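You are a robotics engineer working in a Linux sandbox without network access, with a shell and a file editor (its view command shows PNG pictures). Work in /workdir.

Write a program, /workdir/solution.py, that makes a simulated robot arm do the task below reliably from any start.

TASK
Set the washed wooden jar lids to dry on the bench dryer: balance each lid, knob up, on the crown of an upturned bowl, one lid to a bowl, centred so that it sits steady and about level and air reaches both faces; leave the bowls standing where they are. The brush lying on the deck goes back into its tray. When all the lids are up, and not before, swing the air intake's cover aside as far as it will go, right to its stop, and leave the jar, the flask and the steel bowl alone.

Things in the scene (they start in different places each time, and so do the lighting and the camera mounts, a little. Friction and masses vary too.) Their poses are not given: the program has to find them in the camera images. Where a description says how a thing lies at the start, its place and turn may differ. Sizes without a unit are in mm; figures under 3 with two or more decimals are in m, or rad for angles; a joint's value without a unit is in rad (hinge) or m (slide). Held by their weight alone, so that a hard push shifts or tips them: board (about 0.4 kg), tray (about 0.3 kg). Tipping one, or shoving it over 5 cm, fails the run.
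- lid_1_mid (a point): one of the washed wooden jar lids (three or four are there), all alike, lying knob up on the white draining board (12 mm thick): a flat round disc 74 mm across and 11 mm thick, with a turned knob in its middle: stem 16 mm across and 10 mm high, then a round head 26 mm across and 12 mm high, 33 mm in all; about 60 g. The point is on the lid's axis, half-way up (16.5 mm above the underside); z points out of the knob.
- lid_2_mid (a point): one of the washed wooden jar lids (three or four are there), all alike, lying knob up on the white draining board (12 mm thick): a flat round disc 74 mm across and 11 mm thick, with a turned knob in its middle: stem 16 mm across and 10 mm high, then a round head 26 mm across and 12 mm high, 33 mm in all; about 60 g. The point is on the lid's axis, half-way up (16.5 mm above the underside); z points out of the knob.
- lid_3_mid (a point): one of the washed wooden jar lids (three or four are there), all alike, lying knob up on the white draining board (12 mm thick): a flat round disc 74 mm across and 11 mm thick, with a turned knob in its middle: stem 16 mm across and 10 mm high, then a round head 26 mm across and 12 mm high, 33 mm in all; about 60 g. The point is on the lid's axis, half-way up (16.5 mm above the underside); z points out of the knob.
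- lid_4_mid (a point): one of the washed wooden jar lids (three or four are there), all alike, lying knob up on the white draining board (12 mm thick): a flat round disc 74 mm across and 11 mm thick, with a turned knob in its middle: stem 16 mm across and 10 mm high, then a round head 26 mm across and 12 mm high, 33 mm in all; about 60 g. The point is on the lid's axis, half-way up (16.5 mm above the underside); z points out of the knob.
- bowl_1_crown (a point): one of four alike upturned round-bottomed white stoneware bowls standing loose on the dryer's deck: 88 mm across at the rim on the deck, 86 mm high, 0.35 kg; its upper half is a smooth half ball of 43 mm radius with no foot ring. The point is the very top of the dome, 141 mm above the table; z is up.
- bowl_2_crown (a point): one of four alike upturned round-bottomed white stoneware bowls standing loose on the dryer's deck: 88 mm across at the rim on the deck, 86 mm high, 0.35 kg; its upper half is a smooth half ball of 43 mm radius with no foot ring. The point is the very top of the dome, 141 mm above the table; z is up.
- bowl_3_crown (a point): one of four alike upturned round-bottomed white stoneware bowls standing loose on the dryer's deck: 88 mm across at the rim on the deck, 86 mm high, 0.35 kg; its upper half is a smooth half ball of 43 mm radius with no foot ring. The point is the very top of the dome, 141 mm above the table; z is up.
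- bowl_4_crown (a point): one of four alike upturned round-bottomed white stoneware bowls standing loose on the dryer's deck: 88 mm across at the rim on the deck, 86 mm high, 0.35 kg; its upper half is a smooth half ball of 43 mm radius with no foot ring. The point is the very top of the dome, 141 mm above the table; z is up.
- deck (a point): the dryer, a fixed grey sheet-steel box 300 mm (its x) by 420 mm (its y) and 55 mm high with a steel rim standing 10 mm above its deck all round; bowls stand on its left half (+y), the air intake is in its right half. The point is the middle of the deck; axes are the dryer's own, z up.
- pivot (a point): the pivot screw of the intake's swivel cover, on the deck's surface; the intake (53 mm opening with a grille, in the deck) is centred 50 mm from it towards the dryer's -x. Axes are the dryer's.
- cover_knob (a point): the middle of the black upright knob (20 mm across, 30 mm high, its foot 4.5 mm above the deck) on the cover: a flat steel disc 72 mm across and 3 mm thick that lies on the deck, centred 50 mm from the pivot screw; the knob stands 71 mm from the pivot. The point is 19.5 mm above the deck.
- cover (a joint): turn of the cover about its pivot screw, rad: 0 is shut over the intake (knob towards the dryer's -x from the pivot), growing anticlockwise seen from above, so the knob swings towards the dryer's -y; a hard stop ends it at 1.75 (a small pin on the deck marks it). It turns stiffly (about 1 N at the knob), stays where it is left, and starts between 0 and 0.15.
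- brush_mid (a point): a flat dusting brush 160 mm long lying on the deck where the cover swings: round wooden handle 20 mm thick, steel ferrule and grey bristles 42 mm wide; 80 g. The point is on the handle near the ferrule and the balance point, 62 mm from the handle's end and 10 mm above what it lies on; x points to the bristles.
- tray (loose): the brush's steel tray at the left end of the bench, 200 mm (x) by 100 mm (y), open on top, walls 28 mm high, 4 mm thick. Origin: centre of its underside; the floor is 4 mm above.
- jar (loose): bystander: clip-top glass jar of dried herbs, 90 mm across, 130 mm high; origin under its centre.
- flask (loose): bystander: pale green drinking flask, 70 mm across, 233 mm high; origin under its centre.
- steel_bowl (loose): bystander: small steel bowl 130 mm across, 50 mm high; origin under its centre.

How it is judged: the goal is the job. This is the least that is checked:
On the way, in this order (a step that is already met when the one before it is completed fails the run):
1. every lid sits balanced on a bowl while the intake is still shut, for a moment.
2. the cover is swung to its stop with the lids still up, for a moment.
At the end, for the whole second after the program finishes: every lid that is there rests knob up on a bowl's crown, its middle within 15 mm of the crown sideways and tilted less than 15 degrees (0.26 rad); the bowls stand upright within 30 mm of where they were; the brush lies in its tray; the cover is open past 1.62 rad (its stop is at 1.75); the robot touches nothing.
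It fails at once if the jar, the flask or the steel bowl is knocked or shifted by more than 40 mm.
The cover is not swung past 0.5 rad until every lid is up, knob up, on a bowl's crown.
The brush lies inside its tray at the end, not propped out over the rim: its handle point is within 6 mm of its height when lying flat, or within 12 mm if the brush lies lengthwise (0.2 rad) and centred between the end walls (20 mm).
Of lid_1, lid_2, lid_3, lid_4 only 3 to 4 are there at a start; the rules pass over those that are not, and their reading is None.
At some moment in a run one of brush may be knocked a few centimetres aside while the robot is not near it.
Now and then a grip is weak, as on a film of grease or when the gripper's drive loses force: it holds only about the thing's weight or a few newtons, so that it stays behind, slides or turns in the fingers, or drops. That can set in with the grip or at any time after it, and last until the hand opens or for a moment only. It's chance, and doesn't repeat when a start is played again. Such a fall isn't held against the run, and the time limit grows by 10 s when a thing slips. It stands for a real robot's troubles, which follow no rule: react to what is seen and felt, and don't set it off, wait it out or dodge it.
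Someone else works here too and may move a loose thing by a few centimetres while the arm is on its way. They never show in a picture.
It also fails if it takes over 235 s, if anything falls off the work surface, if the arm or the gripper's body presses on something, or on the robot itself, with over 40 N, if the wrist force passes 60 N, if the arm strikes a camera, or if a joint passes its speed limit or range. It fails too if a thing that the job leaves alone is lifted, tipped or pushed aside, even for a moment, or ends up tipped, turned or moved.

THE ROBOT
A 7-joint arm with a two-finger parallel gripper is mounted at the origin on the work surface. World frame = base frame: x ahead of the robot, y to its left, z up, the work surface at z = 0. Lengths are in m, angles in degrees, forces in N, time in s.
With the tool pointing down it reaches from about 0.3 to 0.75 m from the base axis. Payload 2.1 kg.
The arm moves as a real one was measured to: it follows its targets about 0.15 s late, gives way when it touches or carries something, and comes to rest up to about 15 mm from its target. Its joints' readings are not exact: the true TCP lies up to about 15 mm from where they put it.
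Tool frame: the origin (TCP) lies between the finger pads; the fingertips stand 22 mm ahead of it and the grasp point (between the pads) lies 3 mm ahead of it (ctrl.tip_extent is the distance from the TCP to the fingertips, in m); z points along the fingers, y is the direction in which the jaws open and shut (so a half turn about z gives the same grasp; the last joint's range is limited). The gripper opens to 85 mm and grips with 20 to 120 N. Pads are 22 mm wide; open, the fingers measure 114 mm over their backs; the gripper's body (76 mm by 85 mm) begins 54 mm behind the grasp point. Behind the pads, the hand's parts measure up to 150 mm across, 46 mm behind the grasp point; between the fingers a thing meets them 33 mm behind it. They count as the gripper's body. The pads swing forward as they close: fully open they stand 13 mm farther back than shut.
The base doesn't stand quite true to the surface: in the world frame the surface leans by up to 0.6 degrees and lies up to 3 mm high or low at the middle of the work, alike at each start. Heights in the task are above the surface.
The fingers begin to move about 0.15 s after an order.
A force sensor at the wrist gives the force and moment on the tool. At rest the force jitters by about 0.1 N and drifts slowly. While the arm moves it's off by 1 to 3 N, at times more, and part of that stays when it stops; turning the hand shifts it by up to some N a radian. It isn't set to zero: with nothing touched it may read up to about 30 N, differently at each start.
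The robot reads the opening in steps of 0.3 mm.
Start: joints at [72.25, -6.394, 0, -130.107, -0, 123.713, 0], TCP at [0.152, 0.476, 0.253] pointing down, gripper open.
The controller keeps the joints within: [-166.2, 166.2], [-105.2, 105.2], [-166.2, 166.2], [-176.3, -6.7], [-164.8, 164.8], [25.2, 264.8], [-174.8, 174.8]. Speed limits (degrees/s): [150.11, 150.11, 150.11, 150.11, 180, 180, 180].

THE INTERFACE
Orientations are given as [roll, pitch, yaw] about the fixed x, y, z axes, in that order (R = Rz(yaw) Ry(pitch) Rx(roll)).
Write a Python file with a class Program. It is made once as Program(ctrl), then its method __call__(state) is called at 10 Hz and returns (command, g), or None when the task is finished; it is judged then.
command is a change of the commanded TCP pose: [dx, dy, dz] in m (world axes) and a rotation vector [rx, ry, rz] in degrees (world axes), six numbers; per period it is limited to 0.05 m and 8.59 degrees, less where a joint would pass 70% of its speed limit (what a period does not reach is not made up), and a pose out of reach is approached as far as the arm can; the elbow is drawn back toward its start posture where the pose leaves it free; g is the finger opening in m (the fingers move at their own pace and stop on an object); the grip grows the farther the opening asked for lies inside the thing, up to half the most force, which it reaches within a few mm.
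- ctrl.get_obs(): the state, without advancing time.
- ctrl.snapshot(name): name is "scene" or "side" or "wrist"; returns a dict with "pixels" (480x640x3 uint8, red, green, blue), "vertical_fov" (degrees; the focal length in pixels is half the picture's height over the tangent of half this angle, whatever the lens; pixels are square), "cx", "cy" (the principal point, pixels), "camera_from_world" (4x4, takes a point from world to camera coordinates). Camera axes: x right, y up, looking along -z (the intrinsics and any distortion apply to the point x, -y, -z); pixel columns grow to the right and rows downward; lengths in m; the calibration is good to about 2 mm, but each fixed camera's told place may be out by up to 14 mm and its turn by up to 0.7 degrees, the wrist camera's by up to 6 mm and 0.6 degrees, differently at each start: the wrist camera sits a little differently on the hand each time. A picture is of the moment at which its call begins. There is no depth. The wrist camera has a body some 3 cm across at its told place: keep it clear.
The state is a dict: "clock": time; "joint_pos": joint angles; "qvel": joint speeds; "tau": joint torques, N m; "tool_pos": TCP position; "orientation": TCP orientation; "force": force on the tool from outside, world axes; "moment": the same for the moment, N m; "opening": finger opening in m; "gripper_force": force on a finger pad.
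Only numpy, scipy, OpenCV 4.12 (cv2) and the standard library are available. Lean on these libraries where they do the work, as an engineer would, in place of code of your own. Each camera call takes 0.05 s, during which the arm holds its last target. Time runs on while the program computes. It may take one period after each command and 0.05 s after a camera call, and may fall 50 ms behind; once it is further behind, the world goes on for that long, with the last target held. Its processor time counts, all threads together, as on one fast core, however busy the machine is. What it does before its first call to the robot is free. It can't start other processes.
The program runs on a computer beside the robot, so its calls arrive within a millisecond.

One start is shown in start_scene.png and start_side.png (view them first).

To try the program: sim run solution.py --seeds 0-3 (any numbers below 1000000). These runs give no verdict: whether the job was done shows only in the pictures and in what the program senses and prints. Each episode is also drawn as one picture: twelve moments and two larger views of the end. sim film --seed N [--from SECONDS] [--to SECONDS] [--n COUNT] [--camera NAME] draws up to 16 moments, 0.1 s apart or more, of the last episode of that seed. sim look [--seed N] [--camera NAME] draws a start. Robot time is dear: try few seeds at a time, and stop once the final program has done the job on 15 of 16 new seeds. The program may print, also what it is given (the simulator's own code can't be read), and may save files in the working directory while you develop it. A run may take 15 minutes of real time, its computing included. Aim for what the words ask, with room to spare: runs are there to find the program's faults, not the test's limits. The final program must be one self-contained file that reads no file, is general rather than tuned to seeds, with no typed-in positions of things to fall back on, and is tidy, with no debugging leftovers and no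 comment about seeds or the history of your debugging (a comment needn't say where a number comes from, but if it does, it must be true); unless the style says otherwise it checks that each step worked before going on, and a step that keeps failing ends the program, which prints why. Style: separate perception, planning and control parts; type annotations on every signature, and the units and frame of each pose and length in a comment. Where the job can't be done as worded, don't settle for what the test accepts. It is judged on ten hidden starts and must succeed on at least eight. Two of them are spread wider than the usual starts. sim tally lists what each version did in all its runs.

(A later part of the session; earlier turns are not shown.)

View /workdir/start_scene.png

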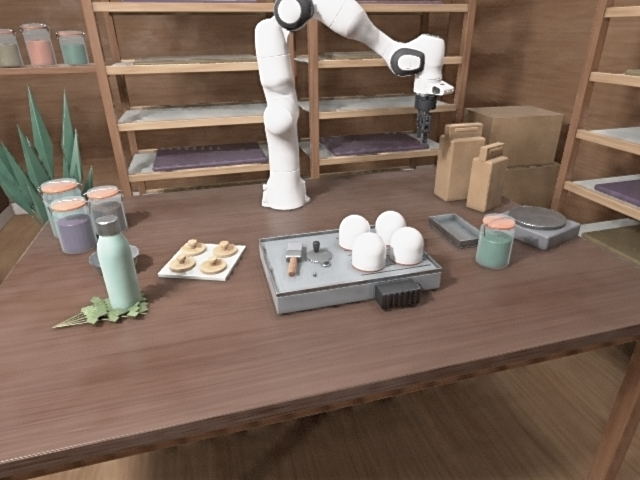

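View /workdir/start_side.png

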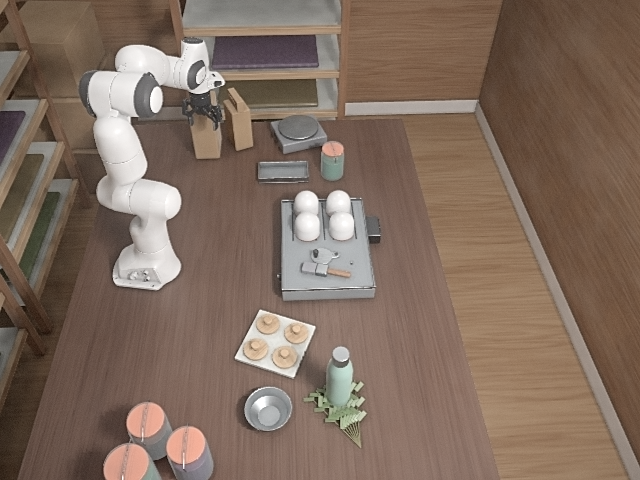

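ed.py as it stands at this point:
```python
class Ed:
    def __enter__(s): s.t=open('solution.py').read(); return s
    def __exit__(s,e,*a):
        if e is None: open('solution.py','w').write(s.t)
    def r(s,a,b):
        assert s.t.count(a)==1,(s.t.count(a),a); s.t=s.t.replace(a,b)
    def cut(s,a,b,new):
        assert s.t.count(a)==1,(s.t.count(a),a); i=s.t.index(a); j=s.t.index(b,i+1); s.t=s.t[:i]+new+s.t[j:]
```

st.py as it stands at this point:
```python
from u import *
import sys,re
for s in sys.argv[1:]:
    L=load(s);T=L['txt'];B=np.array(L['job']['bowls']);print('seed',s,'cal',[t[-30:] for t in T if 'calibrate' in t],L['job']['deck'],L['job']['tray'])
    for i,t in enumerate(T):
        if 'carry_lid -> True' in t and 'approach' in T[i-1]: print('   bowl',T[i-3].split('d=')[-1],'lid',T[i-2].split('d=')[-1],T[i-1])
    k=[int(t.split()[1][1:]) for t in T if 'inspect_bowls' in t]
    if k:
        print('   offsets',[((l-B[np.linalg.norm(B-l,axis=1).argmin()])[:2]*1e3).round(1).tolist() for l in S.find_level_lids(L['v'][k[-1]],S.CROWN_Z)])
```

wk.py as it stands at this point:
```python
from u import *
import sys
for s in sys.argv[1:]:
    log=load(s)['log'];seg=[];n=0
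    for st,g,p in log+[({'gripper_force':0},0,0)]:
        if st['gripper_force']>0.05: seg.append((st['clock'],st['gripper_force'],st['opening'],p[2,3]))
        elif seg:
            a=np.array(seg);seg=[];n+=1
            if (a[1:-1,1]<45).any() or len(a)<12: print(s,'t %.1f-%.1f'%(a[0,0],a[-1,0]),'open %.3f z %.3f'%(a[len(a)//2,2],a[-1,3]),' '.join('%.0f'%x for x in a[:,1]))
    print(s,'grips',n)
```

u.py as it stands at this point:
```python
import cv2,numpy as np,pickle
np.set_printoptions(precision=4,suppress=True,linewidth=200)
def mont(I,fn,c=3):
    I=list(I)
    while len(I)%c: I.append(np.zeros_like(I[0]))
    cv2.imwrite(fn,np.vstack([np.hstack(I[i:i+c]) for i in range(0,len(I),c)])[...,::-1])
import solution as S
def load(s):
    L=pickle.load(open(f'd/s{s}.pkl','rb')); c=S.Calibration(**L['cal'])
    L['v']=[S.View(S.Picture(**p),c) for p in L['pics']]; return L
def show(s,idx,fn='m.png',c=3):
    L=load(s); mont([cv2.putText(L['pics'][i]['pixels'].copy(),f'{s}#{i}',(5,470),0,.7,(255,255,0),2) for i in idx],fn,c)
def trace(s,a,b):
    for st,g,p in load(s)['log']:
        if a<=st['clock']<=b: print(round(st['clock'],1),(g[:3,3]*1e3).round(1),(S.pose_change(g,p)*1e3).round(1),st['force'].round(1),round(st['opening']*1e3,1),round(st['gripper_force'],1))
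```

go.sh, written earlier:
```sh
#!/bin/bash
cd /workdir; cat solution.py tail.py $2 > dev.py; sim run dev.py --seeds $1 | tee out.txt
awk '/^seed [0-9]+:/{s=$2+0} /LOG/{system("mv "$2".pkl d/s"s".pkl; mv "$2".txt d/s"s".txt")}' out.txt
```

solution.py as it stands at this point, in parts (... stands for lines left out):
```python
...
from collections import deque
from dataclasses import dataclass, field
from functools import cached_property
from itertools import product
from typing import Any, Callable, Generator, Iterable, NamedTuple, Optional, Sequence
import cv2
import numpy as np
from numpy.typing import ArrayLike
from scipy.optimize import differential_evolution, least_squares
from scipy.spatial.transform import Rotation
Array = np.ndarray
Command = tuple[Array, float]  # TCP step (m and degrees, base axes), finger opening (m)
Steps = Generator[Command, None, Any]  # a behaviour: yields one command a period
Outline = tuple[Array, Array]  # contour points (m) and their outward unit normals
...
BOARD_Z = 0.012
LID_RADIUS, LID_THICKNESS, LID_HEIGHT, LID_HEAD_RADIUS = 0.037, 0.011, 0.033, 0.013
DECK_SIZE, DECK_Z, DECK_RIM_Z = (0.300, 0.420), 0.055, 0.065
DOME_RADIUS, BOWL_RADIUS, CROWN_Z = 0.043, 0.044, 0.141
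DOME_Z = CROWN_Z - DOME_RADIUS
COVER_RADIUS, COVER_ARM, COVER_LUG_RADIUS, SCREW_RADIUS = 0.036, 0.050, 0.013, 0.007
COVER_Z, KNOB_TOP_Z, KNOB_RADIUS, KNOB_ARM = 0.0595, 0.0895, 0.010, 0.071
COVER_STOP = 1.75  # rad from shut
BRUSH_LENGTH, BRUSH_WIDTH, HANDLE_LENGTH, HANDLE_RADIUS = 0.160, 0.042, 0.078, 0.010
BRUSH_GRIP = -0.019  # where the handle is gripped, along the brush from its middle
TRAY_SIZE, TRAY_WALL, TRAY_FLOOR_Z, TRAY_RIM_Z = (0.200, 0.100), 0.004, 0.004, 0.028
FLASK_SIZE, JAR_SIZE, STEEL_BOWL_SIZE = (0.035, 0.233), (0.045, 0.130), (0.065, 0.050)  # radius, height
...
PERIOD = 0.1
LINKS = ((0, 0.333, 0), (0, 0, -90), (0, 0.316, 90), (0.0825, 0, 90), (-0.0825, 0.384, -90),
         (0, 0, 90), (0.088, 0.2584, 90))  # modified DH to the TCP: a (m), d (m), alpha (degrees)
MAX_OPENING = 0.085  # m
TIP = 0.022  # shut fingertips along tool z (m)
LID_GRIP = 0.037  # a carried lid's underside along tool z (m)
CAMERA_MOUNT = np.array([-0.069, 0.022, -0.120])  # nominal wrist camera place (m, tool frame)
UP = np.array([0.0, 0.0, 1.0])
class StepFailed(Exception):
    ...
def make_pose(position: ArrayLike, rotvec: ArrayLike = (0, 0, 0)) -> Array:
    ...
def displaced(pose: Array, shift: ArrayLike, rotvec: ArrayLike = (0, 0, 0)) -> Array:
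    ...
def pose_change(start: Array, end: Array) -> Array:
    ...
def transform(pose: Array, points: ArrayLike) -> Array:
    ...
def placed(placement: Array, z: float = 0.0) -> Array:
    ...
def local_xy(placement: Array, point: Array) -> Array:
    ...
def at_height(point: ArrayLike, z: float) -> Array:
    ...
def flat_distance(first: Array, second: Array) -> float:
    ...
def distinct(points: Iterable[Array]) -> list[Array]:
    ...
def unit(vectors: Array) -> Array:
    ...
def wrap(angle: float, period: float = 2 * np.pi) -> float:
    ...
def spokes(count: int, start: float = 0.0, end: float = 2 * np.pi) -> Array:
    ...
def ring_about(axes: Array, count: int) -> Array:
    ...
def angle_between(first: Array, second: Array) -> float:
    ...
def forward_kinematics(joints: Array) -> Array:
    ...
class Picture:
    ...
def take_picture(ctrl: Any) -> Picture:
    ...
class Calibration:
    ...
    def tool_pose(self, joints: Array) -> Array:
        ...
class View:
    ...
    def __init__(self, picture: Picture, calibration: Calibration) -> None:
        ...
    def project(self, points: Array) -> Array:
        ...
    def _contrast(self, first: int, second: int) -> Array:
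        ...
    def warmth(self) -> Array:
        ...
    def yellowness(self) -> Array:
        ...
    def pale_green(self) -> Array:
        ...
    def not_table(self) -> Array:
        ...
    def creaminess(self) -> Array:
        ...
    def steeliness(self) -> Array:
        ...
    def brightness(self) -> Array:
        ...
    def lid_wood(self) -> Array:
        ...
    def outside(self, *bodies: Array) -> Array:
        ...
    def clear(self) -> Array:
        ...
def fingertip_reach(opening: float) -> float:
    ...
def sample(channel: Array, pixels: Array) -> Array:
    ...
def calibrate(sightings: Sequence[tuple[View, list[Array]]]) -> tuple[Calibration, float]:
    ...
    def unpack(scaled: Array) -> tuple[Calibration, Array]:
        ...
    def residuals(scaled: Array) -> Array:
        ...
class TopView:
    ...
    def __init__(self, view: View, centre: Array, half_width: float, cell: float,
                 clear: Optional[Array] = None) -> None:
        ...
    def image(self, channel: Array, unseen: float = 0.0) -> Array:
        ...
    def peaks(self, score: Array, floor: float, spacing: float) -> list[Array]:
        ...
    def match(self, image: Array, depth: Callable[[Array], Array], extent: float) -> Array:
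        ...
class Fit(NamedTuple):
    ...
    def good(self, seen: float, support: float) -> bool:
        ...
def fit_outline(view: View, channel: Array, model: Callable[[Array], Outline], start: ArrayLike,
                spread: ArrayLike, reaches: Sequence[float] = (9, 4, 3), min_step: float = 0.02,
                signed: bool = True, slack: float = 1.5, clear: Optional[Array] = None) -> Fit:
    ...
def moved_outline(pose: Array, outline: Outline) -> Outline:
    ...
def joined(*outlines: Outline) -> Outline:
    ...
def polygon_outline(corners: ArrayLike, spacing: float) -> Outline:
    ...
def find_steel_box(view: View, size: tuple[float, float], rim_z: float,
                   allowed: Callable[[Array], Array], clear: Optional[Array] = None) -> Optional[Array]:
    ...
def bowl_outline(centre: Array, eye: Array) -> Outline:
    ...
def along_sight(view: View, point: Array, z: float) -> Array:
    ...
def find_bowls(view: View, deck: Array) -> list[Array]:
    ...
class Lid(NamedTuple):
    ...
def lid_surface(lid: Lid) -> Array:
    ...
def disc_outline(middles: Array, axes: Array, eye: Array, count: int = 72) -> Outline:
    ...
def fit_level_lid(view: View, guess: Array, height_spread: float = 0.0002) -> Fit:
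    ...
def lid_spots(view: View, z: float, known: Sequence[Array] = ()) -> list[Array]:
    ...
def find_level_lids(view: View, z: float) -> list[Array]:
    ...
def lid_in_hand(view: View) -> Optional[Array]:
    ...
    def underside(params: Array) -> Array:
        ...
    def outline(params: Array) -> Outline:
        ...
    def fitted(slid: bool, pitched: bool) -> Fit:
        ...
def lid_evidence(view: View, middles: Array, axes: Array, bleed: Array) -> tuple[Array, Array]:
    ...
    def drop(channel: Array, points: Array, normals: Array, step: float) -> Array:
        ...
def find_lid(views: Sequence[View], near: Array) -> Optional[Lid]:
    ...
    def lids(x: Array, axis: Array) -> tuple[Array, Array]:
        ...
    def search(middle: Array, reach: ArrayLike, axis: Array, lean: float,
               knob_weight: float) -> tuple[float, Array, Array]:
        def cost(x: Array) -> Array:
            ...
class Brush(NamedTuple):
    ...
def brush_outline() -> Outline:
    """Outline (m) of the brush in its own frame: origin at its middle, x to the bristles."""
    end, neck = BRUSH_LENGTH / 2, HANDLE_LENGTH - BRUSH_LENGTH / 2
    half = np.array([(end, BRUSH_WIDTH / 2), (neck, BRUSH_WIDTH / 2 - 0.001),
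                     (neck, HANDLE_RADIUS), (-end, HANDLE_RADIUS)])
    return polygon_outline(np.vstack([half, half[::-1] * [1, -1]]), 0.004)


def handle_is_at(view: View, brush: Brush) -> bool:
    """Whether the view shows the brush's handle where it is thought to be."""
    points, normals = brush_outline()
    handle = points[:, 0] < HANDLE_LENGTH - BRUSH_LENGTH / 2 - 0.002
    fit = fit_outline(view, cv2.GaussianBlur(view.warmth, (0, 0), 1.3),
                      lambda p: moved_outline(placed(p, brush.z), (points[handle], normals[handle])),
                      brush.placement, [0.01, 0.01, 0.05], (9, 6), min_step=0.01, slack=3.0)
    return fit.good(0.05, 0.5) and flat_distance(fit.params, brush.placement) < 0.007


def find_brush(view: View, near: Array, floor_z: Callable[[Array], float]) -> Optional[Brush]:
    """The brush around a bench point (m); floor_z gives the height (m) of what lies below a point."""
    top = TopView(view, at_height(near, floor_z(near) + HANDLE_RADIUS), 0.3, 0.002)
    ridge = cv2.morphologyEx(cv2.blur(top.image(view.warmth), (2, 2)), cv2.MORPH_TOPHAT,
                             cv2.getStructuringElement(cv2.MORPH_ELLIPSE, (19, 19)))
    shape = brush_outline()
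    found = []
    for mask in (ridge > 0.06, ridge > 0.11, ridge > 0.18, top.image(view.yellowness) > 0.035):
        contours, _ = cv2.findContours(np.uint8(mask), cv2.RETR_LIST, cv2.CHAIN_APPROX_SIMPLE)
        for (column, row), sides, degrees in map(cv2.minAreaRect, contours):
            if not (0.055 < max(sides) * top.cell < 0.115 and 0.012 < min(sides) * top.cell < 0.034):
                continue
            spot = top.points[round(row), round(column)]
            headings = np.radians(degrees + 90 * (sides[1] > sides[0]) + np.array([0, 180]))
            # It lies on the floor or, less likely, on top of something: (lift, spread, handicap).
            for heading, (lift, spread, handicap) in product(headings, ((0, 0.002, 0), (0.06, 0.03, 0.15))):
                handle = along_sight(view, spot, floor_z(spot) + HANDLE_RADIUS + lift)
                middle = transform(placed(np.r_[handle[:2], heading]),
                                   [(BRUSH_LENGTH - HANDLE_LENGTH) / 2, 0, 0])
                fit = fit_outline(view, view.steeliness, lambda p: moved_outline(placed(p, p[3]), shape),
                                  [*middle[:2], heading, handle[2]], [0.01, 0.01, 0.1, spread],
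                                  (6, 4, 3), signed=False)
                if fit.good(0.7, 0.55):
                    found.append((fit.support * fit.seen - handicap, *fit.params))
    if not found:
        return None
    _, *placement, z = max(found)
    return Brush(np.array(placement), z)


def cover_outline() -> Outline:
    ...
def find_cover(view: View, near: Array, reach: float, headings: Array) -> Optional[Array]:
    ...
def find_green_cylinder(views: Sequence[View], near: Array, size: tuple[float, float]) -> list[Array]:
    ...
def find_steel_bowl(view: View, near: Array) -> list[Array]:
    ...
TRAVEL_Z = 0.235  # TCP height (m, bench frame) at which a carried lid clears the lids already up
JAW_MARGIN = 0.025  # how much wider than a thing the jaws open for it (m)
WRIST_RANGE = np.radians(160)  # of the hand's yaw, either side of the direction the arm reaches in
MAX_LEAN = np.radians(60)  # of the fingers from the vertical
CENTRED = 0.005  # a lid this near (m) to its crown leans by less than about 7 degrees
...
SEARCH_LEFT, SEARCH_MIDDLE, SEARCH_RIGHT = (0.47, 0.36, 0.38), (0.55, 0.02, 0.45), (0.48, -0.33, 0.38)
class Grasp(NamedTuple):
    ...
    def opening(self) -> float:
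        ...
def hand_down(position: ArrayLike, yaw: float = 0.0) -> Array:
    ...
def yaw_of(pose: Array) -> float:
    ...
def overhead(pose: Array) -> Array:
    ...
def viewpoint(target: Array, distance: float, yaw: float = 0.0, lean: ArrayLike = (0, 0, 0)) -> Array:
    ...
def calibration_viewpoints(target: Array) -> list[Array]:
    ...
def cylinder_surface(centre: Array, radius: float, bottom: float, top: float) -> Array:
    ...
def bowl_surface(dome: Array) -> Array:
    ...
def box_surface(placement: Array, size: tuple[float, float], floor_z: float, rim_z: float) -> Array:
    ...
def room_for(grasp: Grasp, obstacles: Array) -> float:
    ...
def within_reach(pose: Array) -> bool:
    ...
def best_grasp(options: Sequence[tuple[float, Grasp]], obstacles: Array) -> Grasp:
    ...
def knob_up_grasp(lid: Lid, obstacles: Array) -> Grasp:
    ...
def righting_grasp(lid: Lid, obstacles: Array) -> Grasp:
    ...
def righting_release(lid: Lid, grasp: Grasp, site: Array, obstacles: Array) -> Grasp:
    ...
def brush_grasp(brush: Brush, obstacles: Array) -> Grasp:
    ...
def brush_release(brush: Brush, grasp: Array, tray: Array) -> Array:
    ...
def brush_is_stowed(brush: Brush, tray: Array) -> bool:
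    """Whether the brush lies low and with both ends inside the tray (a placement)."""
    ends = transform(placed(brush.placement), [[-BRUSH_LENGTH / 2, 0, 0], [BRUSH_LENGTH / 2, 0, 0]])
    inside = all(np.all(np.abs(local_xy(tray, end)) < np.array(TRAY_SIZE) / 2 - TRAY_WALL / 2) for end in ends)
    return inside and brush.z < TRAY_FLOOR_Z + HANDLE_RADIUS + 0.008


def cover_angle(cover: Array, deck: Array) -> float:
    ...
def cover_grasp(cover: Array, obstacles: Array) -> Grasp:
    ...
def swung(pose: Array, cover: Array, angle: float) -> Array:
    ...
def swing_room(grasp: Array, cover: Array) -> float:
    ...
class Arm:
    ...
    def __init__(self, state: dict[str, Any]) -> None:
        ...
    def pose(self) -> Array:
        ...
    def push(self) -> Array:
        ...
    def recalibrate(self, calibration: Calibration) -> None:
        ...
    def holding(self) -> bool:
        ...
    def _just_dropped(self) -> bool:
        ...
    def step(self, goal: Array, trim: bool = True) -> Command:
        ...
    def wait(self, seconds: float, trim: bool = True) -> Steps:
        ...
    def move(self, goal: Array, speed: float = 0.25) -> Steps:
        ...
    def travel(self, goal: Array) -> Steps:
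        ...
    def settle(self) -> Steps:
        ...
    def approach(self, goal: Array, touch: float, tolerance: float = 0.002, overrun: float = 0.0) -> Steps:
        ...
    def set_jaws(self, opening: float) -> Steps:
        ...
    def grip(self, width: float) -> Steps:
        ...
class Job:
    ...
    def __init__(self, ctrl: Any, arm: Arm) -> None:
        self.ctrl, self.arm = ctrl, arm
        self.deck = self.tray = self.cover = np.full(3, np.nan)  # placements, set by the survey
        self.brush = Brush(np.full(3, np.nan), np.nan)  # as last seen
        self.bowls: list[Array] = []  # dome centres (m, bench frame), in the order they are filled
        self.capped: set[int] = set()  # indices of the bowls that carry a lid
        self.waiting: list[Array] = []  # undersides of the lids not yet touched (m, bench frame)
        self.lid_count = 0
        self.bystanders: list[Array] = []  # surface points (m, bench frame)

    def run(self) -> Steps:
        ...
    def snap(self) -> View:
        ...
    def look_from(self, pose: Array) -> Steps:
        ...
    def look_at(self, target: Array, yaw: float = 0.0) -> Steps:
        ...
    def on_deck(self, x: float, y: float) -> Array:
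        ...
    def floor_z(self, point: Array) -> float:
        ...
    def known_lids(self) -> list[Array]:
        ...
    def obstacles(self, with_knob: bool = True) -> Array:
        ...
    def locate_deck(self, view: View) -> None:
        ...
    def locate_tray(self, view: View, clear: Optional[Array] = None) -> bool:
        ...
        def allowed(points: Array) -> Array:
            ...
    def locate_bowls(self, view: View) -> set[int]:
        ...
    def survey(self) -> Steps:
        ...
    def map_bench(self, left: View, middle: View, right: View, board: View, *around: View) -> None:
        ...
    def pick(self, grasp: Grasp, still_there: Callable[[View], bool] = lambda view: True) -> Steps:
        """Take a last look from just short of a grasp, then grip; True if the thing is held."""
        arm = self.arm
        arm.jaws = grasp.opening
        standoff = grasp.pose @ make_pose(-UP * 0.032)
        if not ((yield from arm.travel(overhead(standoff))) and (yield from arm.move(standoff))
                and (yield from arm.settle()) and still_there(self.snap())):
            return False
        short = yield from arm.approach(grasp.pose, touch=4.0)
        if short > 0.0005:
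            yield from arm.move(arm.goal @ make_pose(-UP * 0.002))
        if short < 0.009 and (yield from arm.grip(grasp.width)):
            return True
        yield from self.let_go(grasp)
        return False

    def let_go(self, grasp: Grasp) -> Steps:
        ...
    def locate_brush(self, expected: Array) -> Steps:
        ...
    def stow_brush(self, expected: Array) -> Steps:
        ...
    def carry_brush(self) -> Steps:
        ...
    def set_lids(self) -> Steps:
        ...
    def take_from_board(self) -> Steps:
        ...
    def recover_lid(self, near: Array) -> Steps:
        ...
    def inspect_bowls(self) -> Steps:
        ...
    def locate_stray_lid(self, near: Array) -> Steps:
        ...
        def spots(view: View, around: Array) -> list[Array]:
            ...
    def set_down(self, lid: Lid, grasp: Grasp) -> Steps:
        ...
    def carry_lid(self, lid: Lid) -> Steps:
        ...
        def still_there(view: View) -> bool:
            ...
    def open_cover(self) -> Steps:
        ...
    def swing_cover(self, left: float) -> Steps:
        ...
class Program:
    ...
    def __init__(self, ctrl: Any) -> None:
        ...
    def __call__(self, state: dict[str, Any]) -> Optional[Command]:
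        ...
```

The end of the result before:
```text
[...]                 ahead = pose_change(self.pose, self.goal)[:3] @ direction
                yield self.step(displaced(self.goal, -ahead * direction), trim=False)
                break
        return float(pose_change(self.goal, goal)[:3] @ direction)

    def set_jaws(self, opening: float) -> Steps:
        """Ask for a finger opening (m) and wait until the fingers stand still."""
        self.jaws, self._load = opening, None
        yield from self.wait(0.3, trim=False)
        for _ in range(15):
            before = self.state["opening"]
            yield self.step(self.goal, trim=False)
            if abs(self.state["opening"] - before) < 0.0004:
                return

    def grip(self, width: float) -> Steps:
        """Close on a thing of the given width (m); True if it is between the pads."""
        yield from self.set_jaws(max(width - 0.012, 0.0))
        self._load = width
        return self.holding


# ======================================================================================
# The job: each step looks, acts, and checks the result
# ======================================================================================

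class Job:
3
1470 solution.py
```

```bash
cd /workdir; python3 - <<'E'
from ed import Ed
with Ed() as e:
    e.r("if 0.25 < np.hypot(*spot[:2]) < 0.82]","if 0.15 < np.hypot(*spot[:2]) < 0.82]")
    e.r("        if angle_between(lid.axis, UP) < 0.11 and abs(lid.centre[2] - floor) < 0.005:\n","        flat = angle_between(lid.axis, UP) < 0.11 and abs(lid.centre[2] - floor) < 0.005\n        if flat and within_reach(hand_down(lid.centre)):\n")
    e.r("                          *[knob] * with_knob])","                          cylinder_surface(np.zeros(3), BASE_RADIUS, 0.0, 0.4), *[knob] * with_knob])")
    e.r("MAX_OPENING = 0.085  # m\n","BASE_RADIUS, MAX_OPENING = 0.1, 0.085  # m\n")
    e.r('''"""Go straight to a TCP pose (m, bench frame) at a mean speed (m/s); False if blocked or the load fell."""''','''"""Go straight to a TCP pose (m, bench frame) at a mean speed (m/s).

        Returns False if the way was blocked or the load fell.
        """''')
E
awk 'length>110' solution.py; ./go.sh 100-103; python3 st.py 100 101 102 103 | grep -v "   bowl"; python3 wk.py 100 101 102 103 | cut -c1-200; grep -h "green_cyl\|steel_bowl" d/s10[0-3].txt
```

```text
    inside = all(np.all(np.abs(local_xy(tray, end)) < np.array(TRAY_SIZE) / 2 - TRAY_WALL / 2) for end in ends)
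            cover = find_cover(view, intake_half, 0.11, self.deck[2] + np.pi + np.array([0, 0.07, 0.14, 0.21]))
seed 100: ran (47.89 s, 1.54 s of it while the program computed)
  peaks (forces smoothed over 0.04 s; joint_speed as a share of its limit): {'wrist_N': 1.62, 'joint_speed': 0.51}; upsets: ['brush knocked at 16.1 s']
  printed:
    Stopped: the brush could not be laid in its tray.
    LOG d/r9139569227 cover 0.107
seed 101: ran (47.96 s, 1.51 s of it while the program computed)
  peaks (forces smoothed over 0.04 s; joint_speed as a share of its limit): {'wrist_N': 1.58, 'joint_speed': 0.48}; upsets: ['brush knocked at 27.0 s']
  printed:
    Stopped: the brush could not be laid in its tray.
    LOG d/r9130780917 cover 0.073
seed 102: ran (127.32 s, 1.97 s of it while the program computed)
  peaks (forces smoothed over 0.04 s; joint_speed as a share of its limit): {'wrist_N': 9.77, 'joint_speed': 0.49}; upsets: ['tray was moved 26 mm at 26.2 s', 'brush knocked at 46.1 s']
  printed:
    Done: 4 lids are up, the brush is in its tray, the cover is at its stop.
    LOG d/r9193190142 cover 1.745
seed 103: ran (108.33 s, 1.78 s of it while the program computed)
  peaks (forces smoothed over 0.04 s; joint_speed as a share of its limit): {'wrist_N': 11.61, 'joint_speed': 0.52}; upsets: ['tray was moved 18 mm at 25.7 s', 'brush knocked at 33.3 s']
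  printed:
    Done: 3 lids are up, the brush is in its tray, the cover is at its stop.
    LOG d/r9174751193 cover 1.744
seed 100 drawn, picture: /workdir/pics/film_21_100.png
seed 101 drawn, picture: /workdir/pics/film_21_101.png
seed 102 drawn, picture: /workdir/pics/film_21_102.png
seed 103 drawn, picture: /workdir/pics/film_21_103.png
4 run
seed 100 cal [')), 0.06475254388945473) 0.34s'] [ 0.5754  0.0331 -0.0966] [ 0.5428  0.4482 -0.0509]
seed 101 cal [')), 0.16272597587013138) 0.28s'] [0.5824 0.0192 0.0148] [0.3729 0.4492 0.0305]
seed 102 cal [')), 0.11288773408548991) 0.40s'] [ 0.5352  0.0327 -0.045 ] [ 0.4418  0.4755 -0.0368]
   offsets [[-0.2, -0.2], [-0.1, 0.0], [-0.6, 0.2], [-0.9, 0.2]]
seed 103 cal [')), 0.12772197066422564) 0.31s'] [0.5441 0.0108 0.0697] [0.5418 0.324  0.0454]
   offsets [[0.9, -0.5], [-1.3, 0.3], [-0.7, 0.1]]
100 grips 0
101 grips 0
102 t 23.1-31.2 open 0.016 z 0.034 59 59 59 59 59 59 59 59 59 59 59 9 31 59 59 59 59 59 59 59 59 59 59 59 59 59 59 59 59 59 59 59 59 59 59 59 59 59 59 59 59 59 59 59 59 59 59 59 59 59 59 59 59 59 59 5
102 grips 6
103 grips 5
14.7 #7 find_green_cylinder [([ 0.55  , -0.5414,  0.    ])] 0.01s
14.7 #7 find_green_cylinder [([0.6478, 0.2982, 0.    ])] 0.04s
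14.7 #7 find_steel_bowl [([ 0.368 , -0.5974,  0.    ])] 0.00s
14.7 #7 find_green_cylinder [([ 0.5368, -0.5068,  0.    ])] 0.01s
14.7 #7 find_green_cylinder [([0.6129, 0.4192, 0.    ])] 0.04s
14.7 #7 find_steel_bowl [([ 0.3308, -0.5508,  0.    ])] 0.00s
14.7 #7 find_green_cylinder [([ 0.5484, -0.5123,  0.    ])] 0.01s
14.7 #7 find_green_cylinder [([0.6298, 0.4315, 0.    ])] 0.04s
14.7 #7 find_steel_bowl [([ 0.3584, -0.5483,  0.    ])] 0.01s
14.8 #7 find_green_cylinder [([ 0.5393, -0.527 ,  0.    ])] 0.01s
14.8 #7 find_green_cylinder [([0.5966, 0.4707, 0.    ])] 0.03s
14.8 #7 find_steel_bowl [([ 0.3523, -0.51  ,  0.    ])] 0.01s
```

```bash
cd /workdir; for s in 100 101; do tail -n 12 d/s$s.txt | cut -c1-160; done; python3 -c "
from u import *
I=[]
for s,i in[(100,0),(100,9),(100,10),(101,9),(101,10),(101,22)]:
    v=load(s)['v'][i];im=v.picture.pixels.copy();b=S.find_brush(load(s)['v'][9 if i<20 else 21],np.array([.57,-.08,0]),lambda p:.055)
    for p in v.project(S.transform(S.placed(b.placement,b.z),S.brush_outline()[0])): cv2.circle(im,tuple(p.round().astype(int)),1,(255,0,0),-1)
    I.append(im)
mont(I,'m.png')"
```

View /workdir/m.png

```text
37.9 #18 pick -> False | at [ 0.5814 -0.111   0.1134] err [-0.4 -1.   0.8 -4.5  8.   9. ] open 0.0451
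37.9 #18 carry_brush -> None | at [ 0.5814 -0.111   0.1134] err [-0.4 -1.   0.8 -4.5  8.   9. ] open 0.0451
40.1 #19 find_brush Brush(placement=([ 0.5651, -0.1006,  2.6262]), z=(0.06535739207714888)) 0.04s
40.1 #19 locate_brush -> None | at [ 0.6282 -0.0848  0.2785] err [  2.    4.1  -1.5   9.7 -31.3 -38.7] open 0.0451
42.2 #20 handle_is_at False 0.00s
42.2 #20 pick -> False | at [ 0.5813 -0.1105  0.1131] err [-0.3 -0.6  0.8 -1.3  5.2  5.8] open 0.0451
42.2 #20 carry_brush -> None | at [ 0.5813 -0.1105  0.1131] err [-0.3 -0.6  0.8 -1.3  5.2  5.8] open 0.0451
44.4 #21 find_brush Brush(placement=([ 0.5653, -0.1007,  2.6278]), z=(0.06620358614520992)) 0.04s
44.4 #21 locate_brush -> None | at [ 0.628  -0.0852  0.2785] err [  1.8   3.3  -1.5   5.7 -30.3 -35. ] open 0.0451
46.5 #22 handle_is_at False 0.00s
46.5 #22 pick -> False | at [ 0.5814 -0.1114  0.114 ] err [-0.5 -1.4  0.8 -7.3  7.5  9.1] open 0.0451
46.5 #22 carry_brush -> None | at [ 0.5814 -0.1114  0.114 ] err [-0.5 -1.4  0.8 -7.3  7.5  9.1] open 0.0451
38.0 #18 pick -> False | at [ 0.5452 -0.1041  0.1149] err [-0.9 -0.4  1.9 -0.8 17.1 11.3] open 0.0451
38.0 #18 carry_brush -> None | at [ 0.5452 -0.1041  0.1149] err [-0.9 -0.4  1.9 -0.8 17.1 11.3] open 0.0451
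40.2 #19 find_brush Brush(placement=([ 0.5276, -0.0991,  2.8911]), z=(0.06609824156298123)) 0.04s
40.2 #19 locate_brush -> None | at [ 0.5911 -0.08    0.2772] err [  1.1   2.1  -2.8   3.3 -17.1 -29.7] open 0.0451
42.3 #20 handle_is_at False 0.00s
42.3 #20 pick -> False | at [ 0.5453 -0.104   0.1151] err [-0.8 -0.2  2.   1.6 14.9  7.1] open 0.0451
42.3 #20 carry_brush -> None | at [ 0.5453 -0.104   0.1151] err [-0.8 -0.2  2.   1.6 14.9  7.1] open 0.0451
44.5 #21 find_brush Brush(placement=([ 0.5275, -0.0992,  2.8954]), z=(0.06665951950890421)) 0.04s
44.5 #21 locate_brush -> None | at [ 0.5912 -0.0798  0.2772] err [  1.1   2.2  -2.8   3.  -17.5 -27.1] open 0.0451
46.6 #22 handle_is_at False 0.00s
46.6 #22 pick -> False | at [ 0.5451 -0.1041  0.1156] err [-0.8 -0.3  2.   0.8 14.7  6.9] open 0.0451
46.6 #22 carry_brush -> None | at [ 0.5451 -0.1041  0.1156] err [-0.8 -0.3  2.   0.8 14.7  6.9] open 0.0451
```

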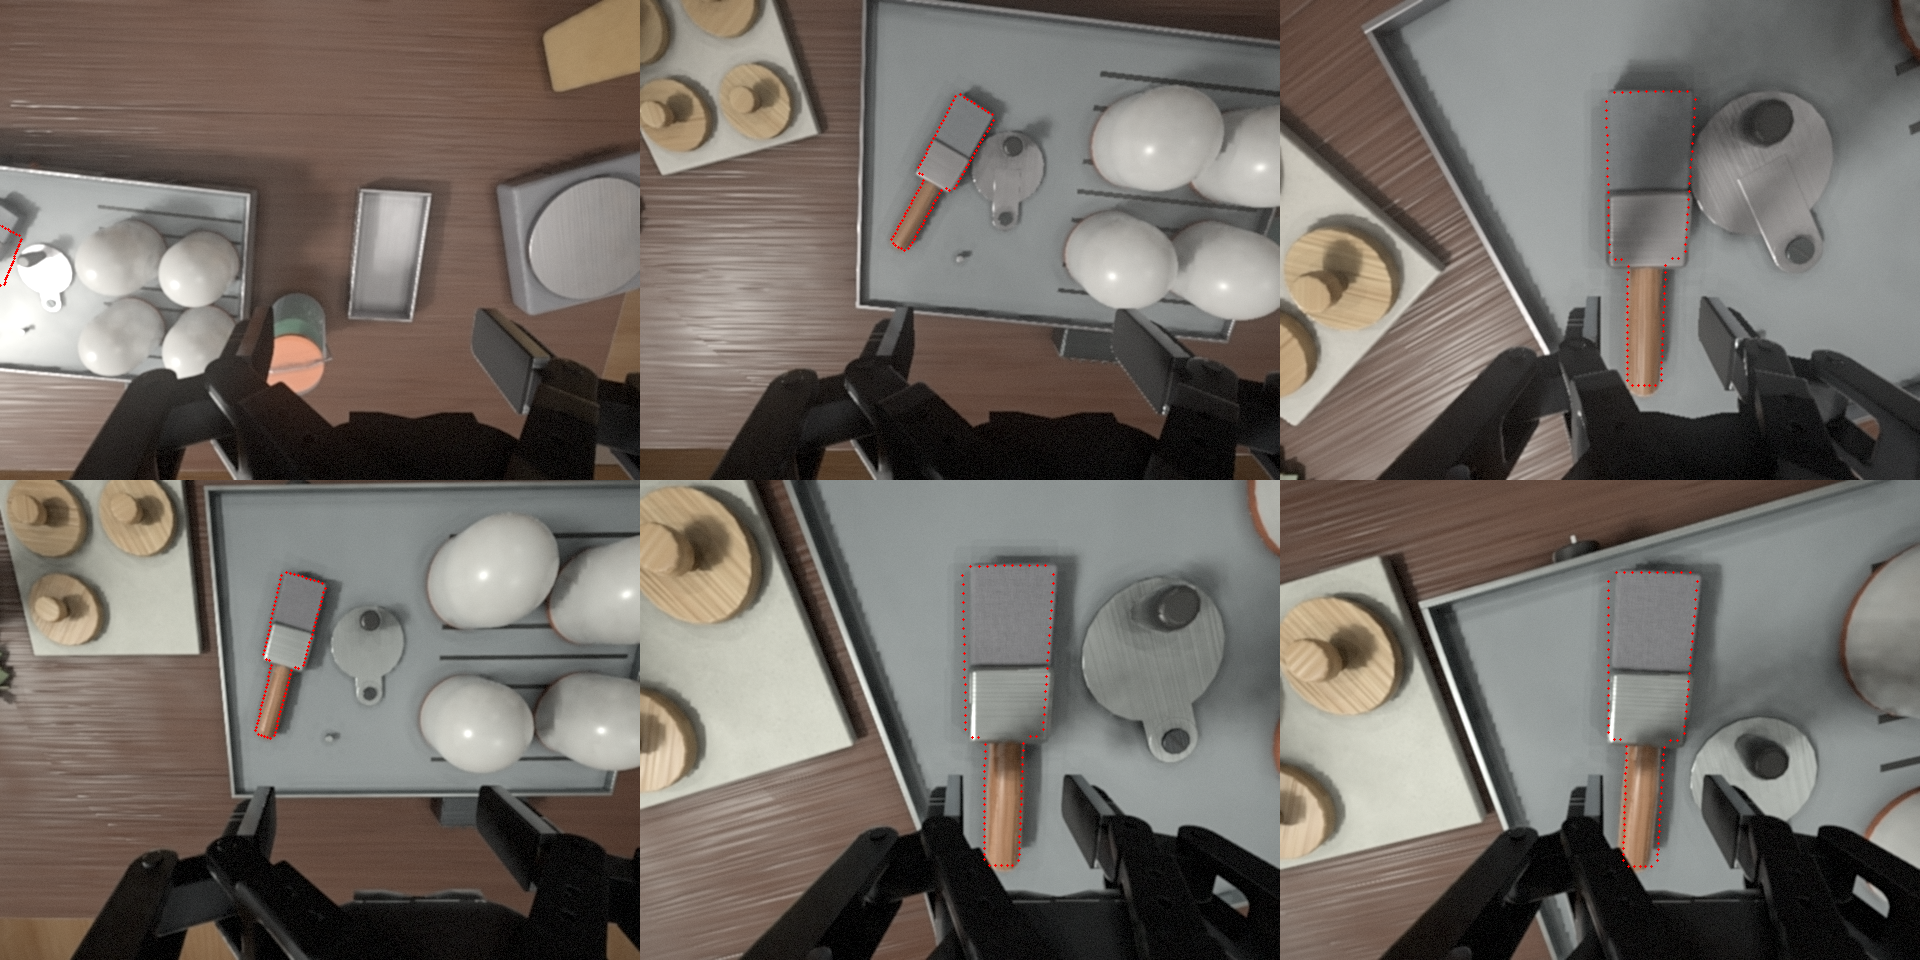

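```bash
cd /workdir; python3 - <<'E'
from ed import Ed
with Ed() as e:
    e.cut("def handle_is_at","def find_brush",'''def handle_is_at(view: View, brush: Brush) -> bool:
    """Whether the view shows wood where the handle is to be gripped, and the steel ferrule beyond."""
    pose = placed(brush.placement, brush.z)
    handle, ferrule = (
        sample(view.warmth, view.project(transform(
            pose, [[(x, y, 0.004) for y in np.linspace(-0.004, 0.004, 5)] for x in places])))
        for places in (BRUSH_GRIP + np.linspace(-0.01, 0.01, 5), np.linspace(0.008, 0.02, 3)))
    return bool(np.percentile(handle, 15) - np.percentile(ferrule, 85) > 0.06)


''')
    e.cut("        if not ((yield from arm.travel(overhead(standoff)))","        short = ",'''        if not ((yield from arm.travel(overhead(standoff))) and (yield from arm.move(standoff))
                and (yield from arm.settle())):
            return False
        confirmed = flat_distance(grasp.pose[:3, 3], self.doubted) < 0.004  # seen here twice from above
        if not (confirmed or still_there(self.snap())):
            self.doubted = grasp.pose[:3, 3]
            return False
''')
    e.r("        self.lid_count = 0\n","        self.lid_count = 0\n        self.doubted = np.full(3, np.nan)  # where a last look called off a grasp (m, bench frame)\n")
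    e.r("    inside = all(np.all(np.abs(local_xy(tray, end)) < np.array(TRAY_SIZE) / 2 - TRAY_WALL / 2) for end in ends)","    inside = np.all(np.abs([local_xy(tray, end) for end in ends]) < (np.array(TRAY_SIZE) - TRAY_WALL) / 2)")
    e.r("return inside and brush.z < TRAY_FLOOR_Z + HANDLE_RADIUS + 0.008","return bool(inside and brush.z < TRAY_FLOOR_Z + HANDLE_RADIUS + 0.006)")
    e.r("np.pi + np.array([0, 0.07, 0.14, 0.21]))","np.pi + np.linspace(0, 0.21, 4))")
E
python3 -c "
from u import *
for s in ['1a',2,3,4,5,6,7,'F8',100,101,102,103]:
    V=load(s)['v'];b=S.find_brush(V[9],np.array([.57,-.08,0]),lambda p:.055);print(s,[S.handle_is_at(V[10],S.Brush(b.placement+d,b.z)) for d in ([0,0,0],[.015,0,0],[-.015,0,0],[0,.012,0],[0,-.012,0])])"
./go.sh 100,101,104,105; python3 st.py 100 101 104 105 | grep -v "   bowl"; python3 wk.py 100 101 104 105 | cut -c1-200
```

```text
1a [True, False, False, False, False]
2 [True, False, False, False, False]
3 [True, False, False, False, False]
4 [True, False, False, False, False]
5 [False, False, False, False, False]
6 [True, False, False, False, False]
7 [True, False, False, False, False]
F8 [True, False, False, False, False]
100 [True, False, False, False, False]
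101 [True, False, False, False, False]
102 [True, False, False, False, False]
103 [True, False, False, False, False]
seed 100: ran (128.62 s, 1.77 s of it while the program computed)
  peaks (forces smoothed over 0.04 s; joint_speed as a share of its limit): {'wrist_N': 13.83, 'joint_speed': 0.51}; upsets: ['brush knocked at 16.1 s']
  printed:
    Done: 4 lids are up, the brush is in its tray, the cover is at its stop.
    LOG d/r9338496493 cover 1.756
seed 101: ran (117.64 s, 1.69 s of it while the program computed)
  peaks (forces smoothed over 0.04 s; joint_speed as a share of its limit): {'wrist_N': 12.59, 'joint_speed': 0.48}; upsets: ['brush knocked at 33.5 s']
  printed:
    Done: 3 lids are up, the brush is in its tray, the cover is at its stop.
    LOG d/r9324827720 cover 1.748
seed 104: ran (148.17 s, 1.62 s of it while the program computed)
  peaks (forces smoothed over 0.04 s; joint_speed as a share of its limit): {'wrist_N': 24.33, 'joint_speed': 0.59}; upsets: ['brush knocked at 24.9 s']
  printed:
    Done: 4 lids are up, the brush is in its tray, the cover is at its stop.
    LOG d/r9339248020 cover 1.74
seed 105: ran (118.31 s, 1.76 s of it while the program computed)
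  peaks (forces smoothed over 0.04 s; joint_speed as a share of its limit): {'wrist_N': 11.13, 'joint_speed': 0.52}; upsets: ['tray was moved 29 mm at 27.1 s', 'brush knocked at 39.6 s']
  printed:
    Done: 3 lids are up, the brush is in its tray, the cover is at its stop.
    LOG d/r9333112168 cover 1.748
seed 100 drawn, picture: /workdir/pics/film_25_100.png
seed 101 drawn, picture: /workdir/pics/film_25_101.png
seed 104 drawn, picture: /workdir/pics/film_25_104.png
seed 105 drawn, picture: /workdir/pics/film_25_105.png
4 run
seed 100 cal [')), 0.07865230027096004) 0.33s'] [ 0.5755  0.0336 -0.0958] [ 0.5434  0.4493 -0.0513]
   offsets [[-1.2, 0.0], [-1.9, 0.8], [-1.1, 0.1], [-0.7, 2.0]]
seed 101 cal [')), 0.14645166330846848) 0.24s'] [0.5824 0.0198 0.0158] [0.3709 0.4497 0.0324]
   offsets [[-1.0, -0.2], [-1.6, -0.5], [1.9, 1.5]]
seed 104 cal [')), 0.09791209449774385) 0.27s'] [ 0.5755  0.0391 -0.0791] [0.3949 0.4403 0.0042]
   offsets [[0.9, 0.9], [-0.4, -0.4], [-0.9, 1.3], [-0.5, 0.1]]
seed 105 cal [')), 0.09670524842087502) 0.28s'] [ 0.5638  0.0564 -0.0038] [0.4848 0.4209 0.0412]
   offsets [[-1.4, 0.9], [0.7, -0.1], [-1.0, 0.2]]
100 t 97.6-104.8 open 0.023 z 0.179 59 59 59 59 59 59 59 59 59 59 59 59 59 59 59 59 59 59 59 59 59 59 59 59 59 59 59 31 4 59 59 59 59 59 59 59 59 59 59 59 59 59 59 59 59 59 59 59 59 59 59 59 59 59 59 
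100 grips 6
101 t 43.1-50.0 open 0.023 z 0.184 59 59 59 59 59 59 59 59 59 59 59 59 59 59 59 59 59 59 59 59 59 59 59 59 59 59 59 59 59 59 48 5 59 59 59 59 59 59 59 59 59 59 59 59 59 59 59 59 59 59 59 59 59 59 59 5
101 grips 6
104 t 35.3-35.4 open 0.039 z 0.084 4 10
104 grips 8
105 grips 6
```

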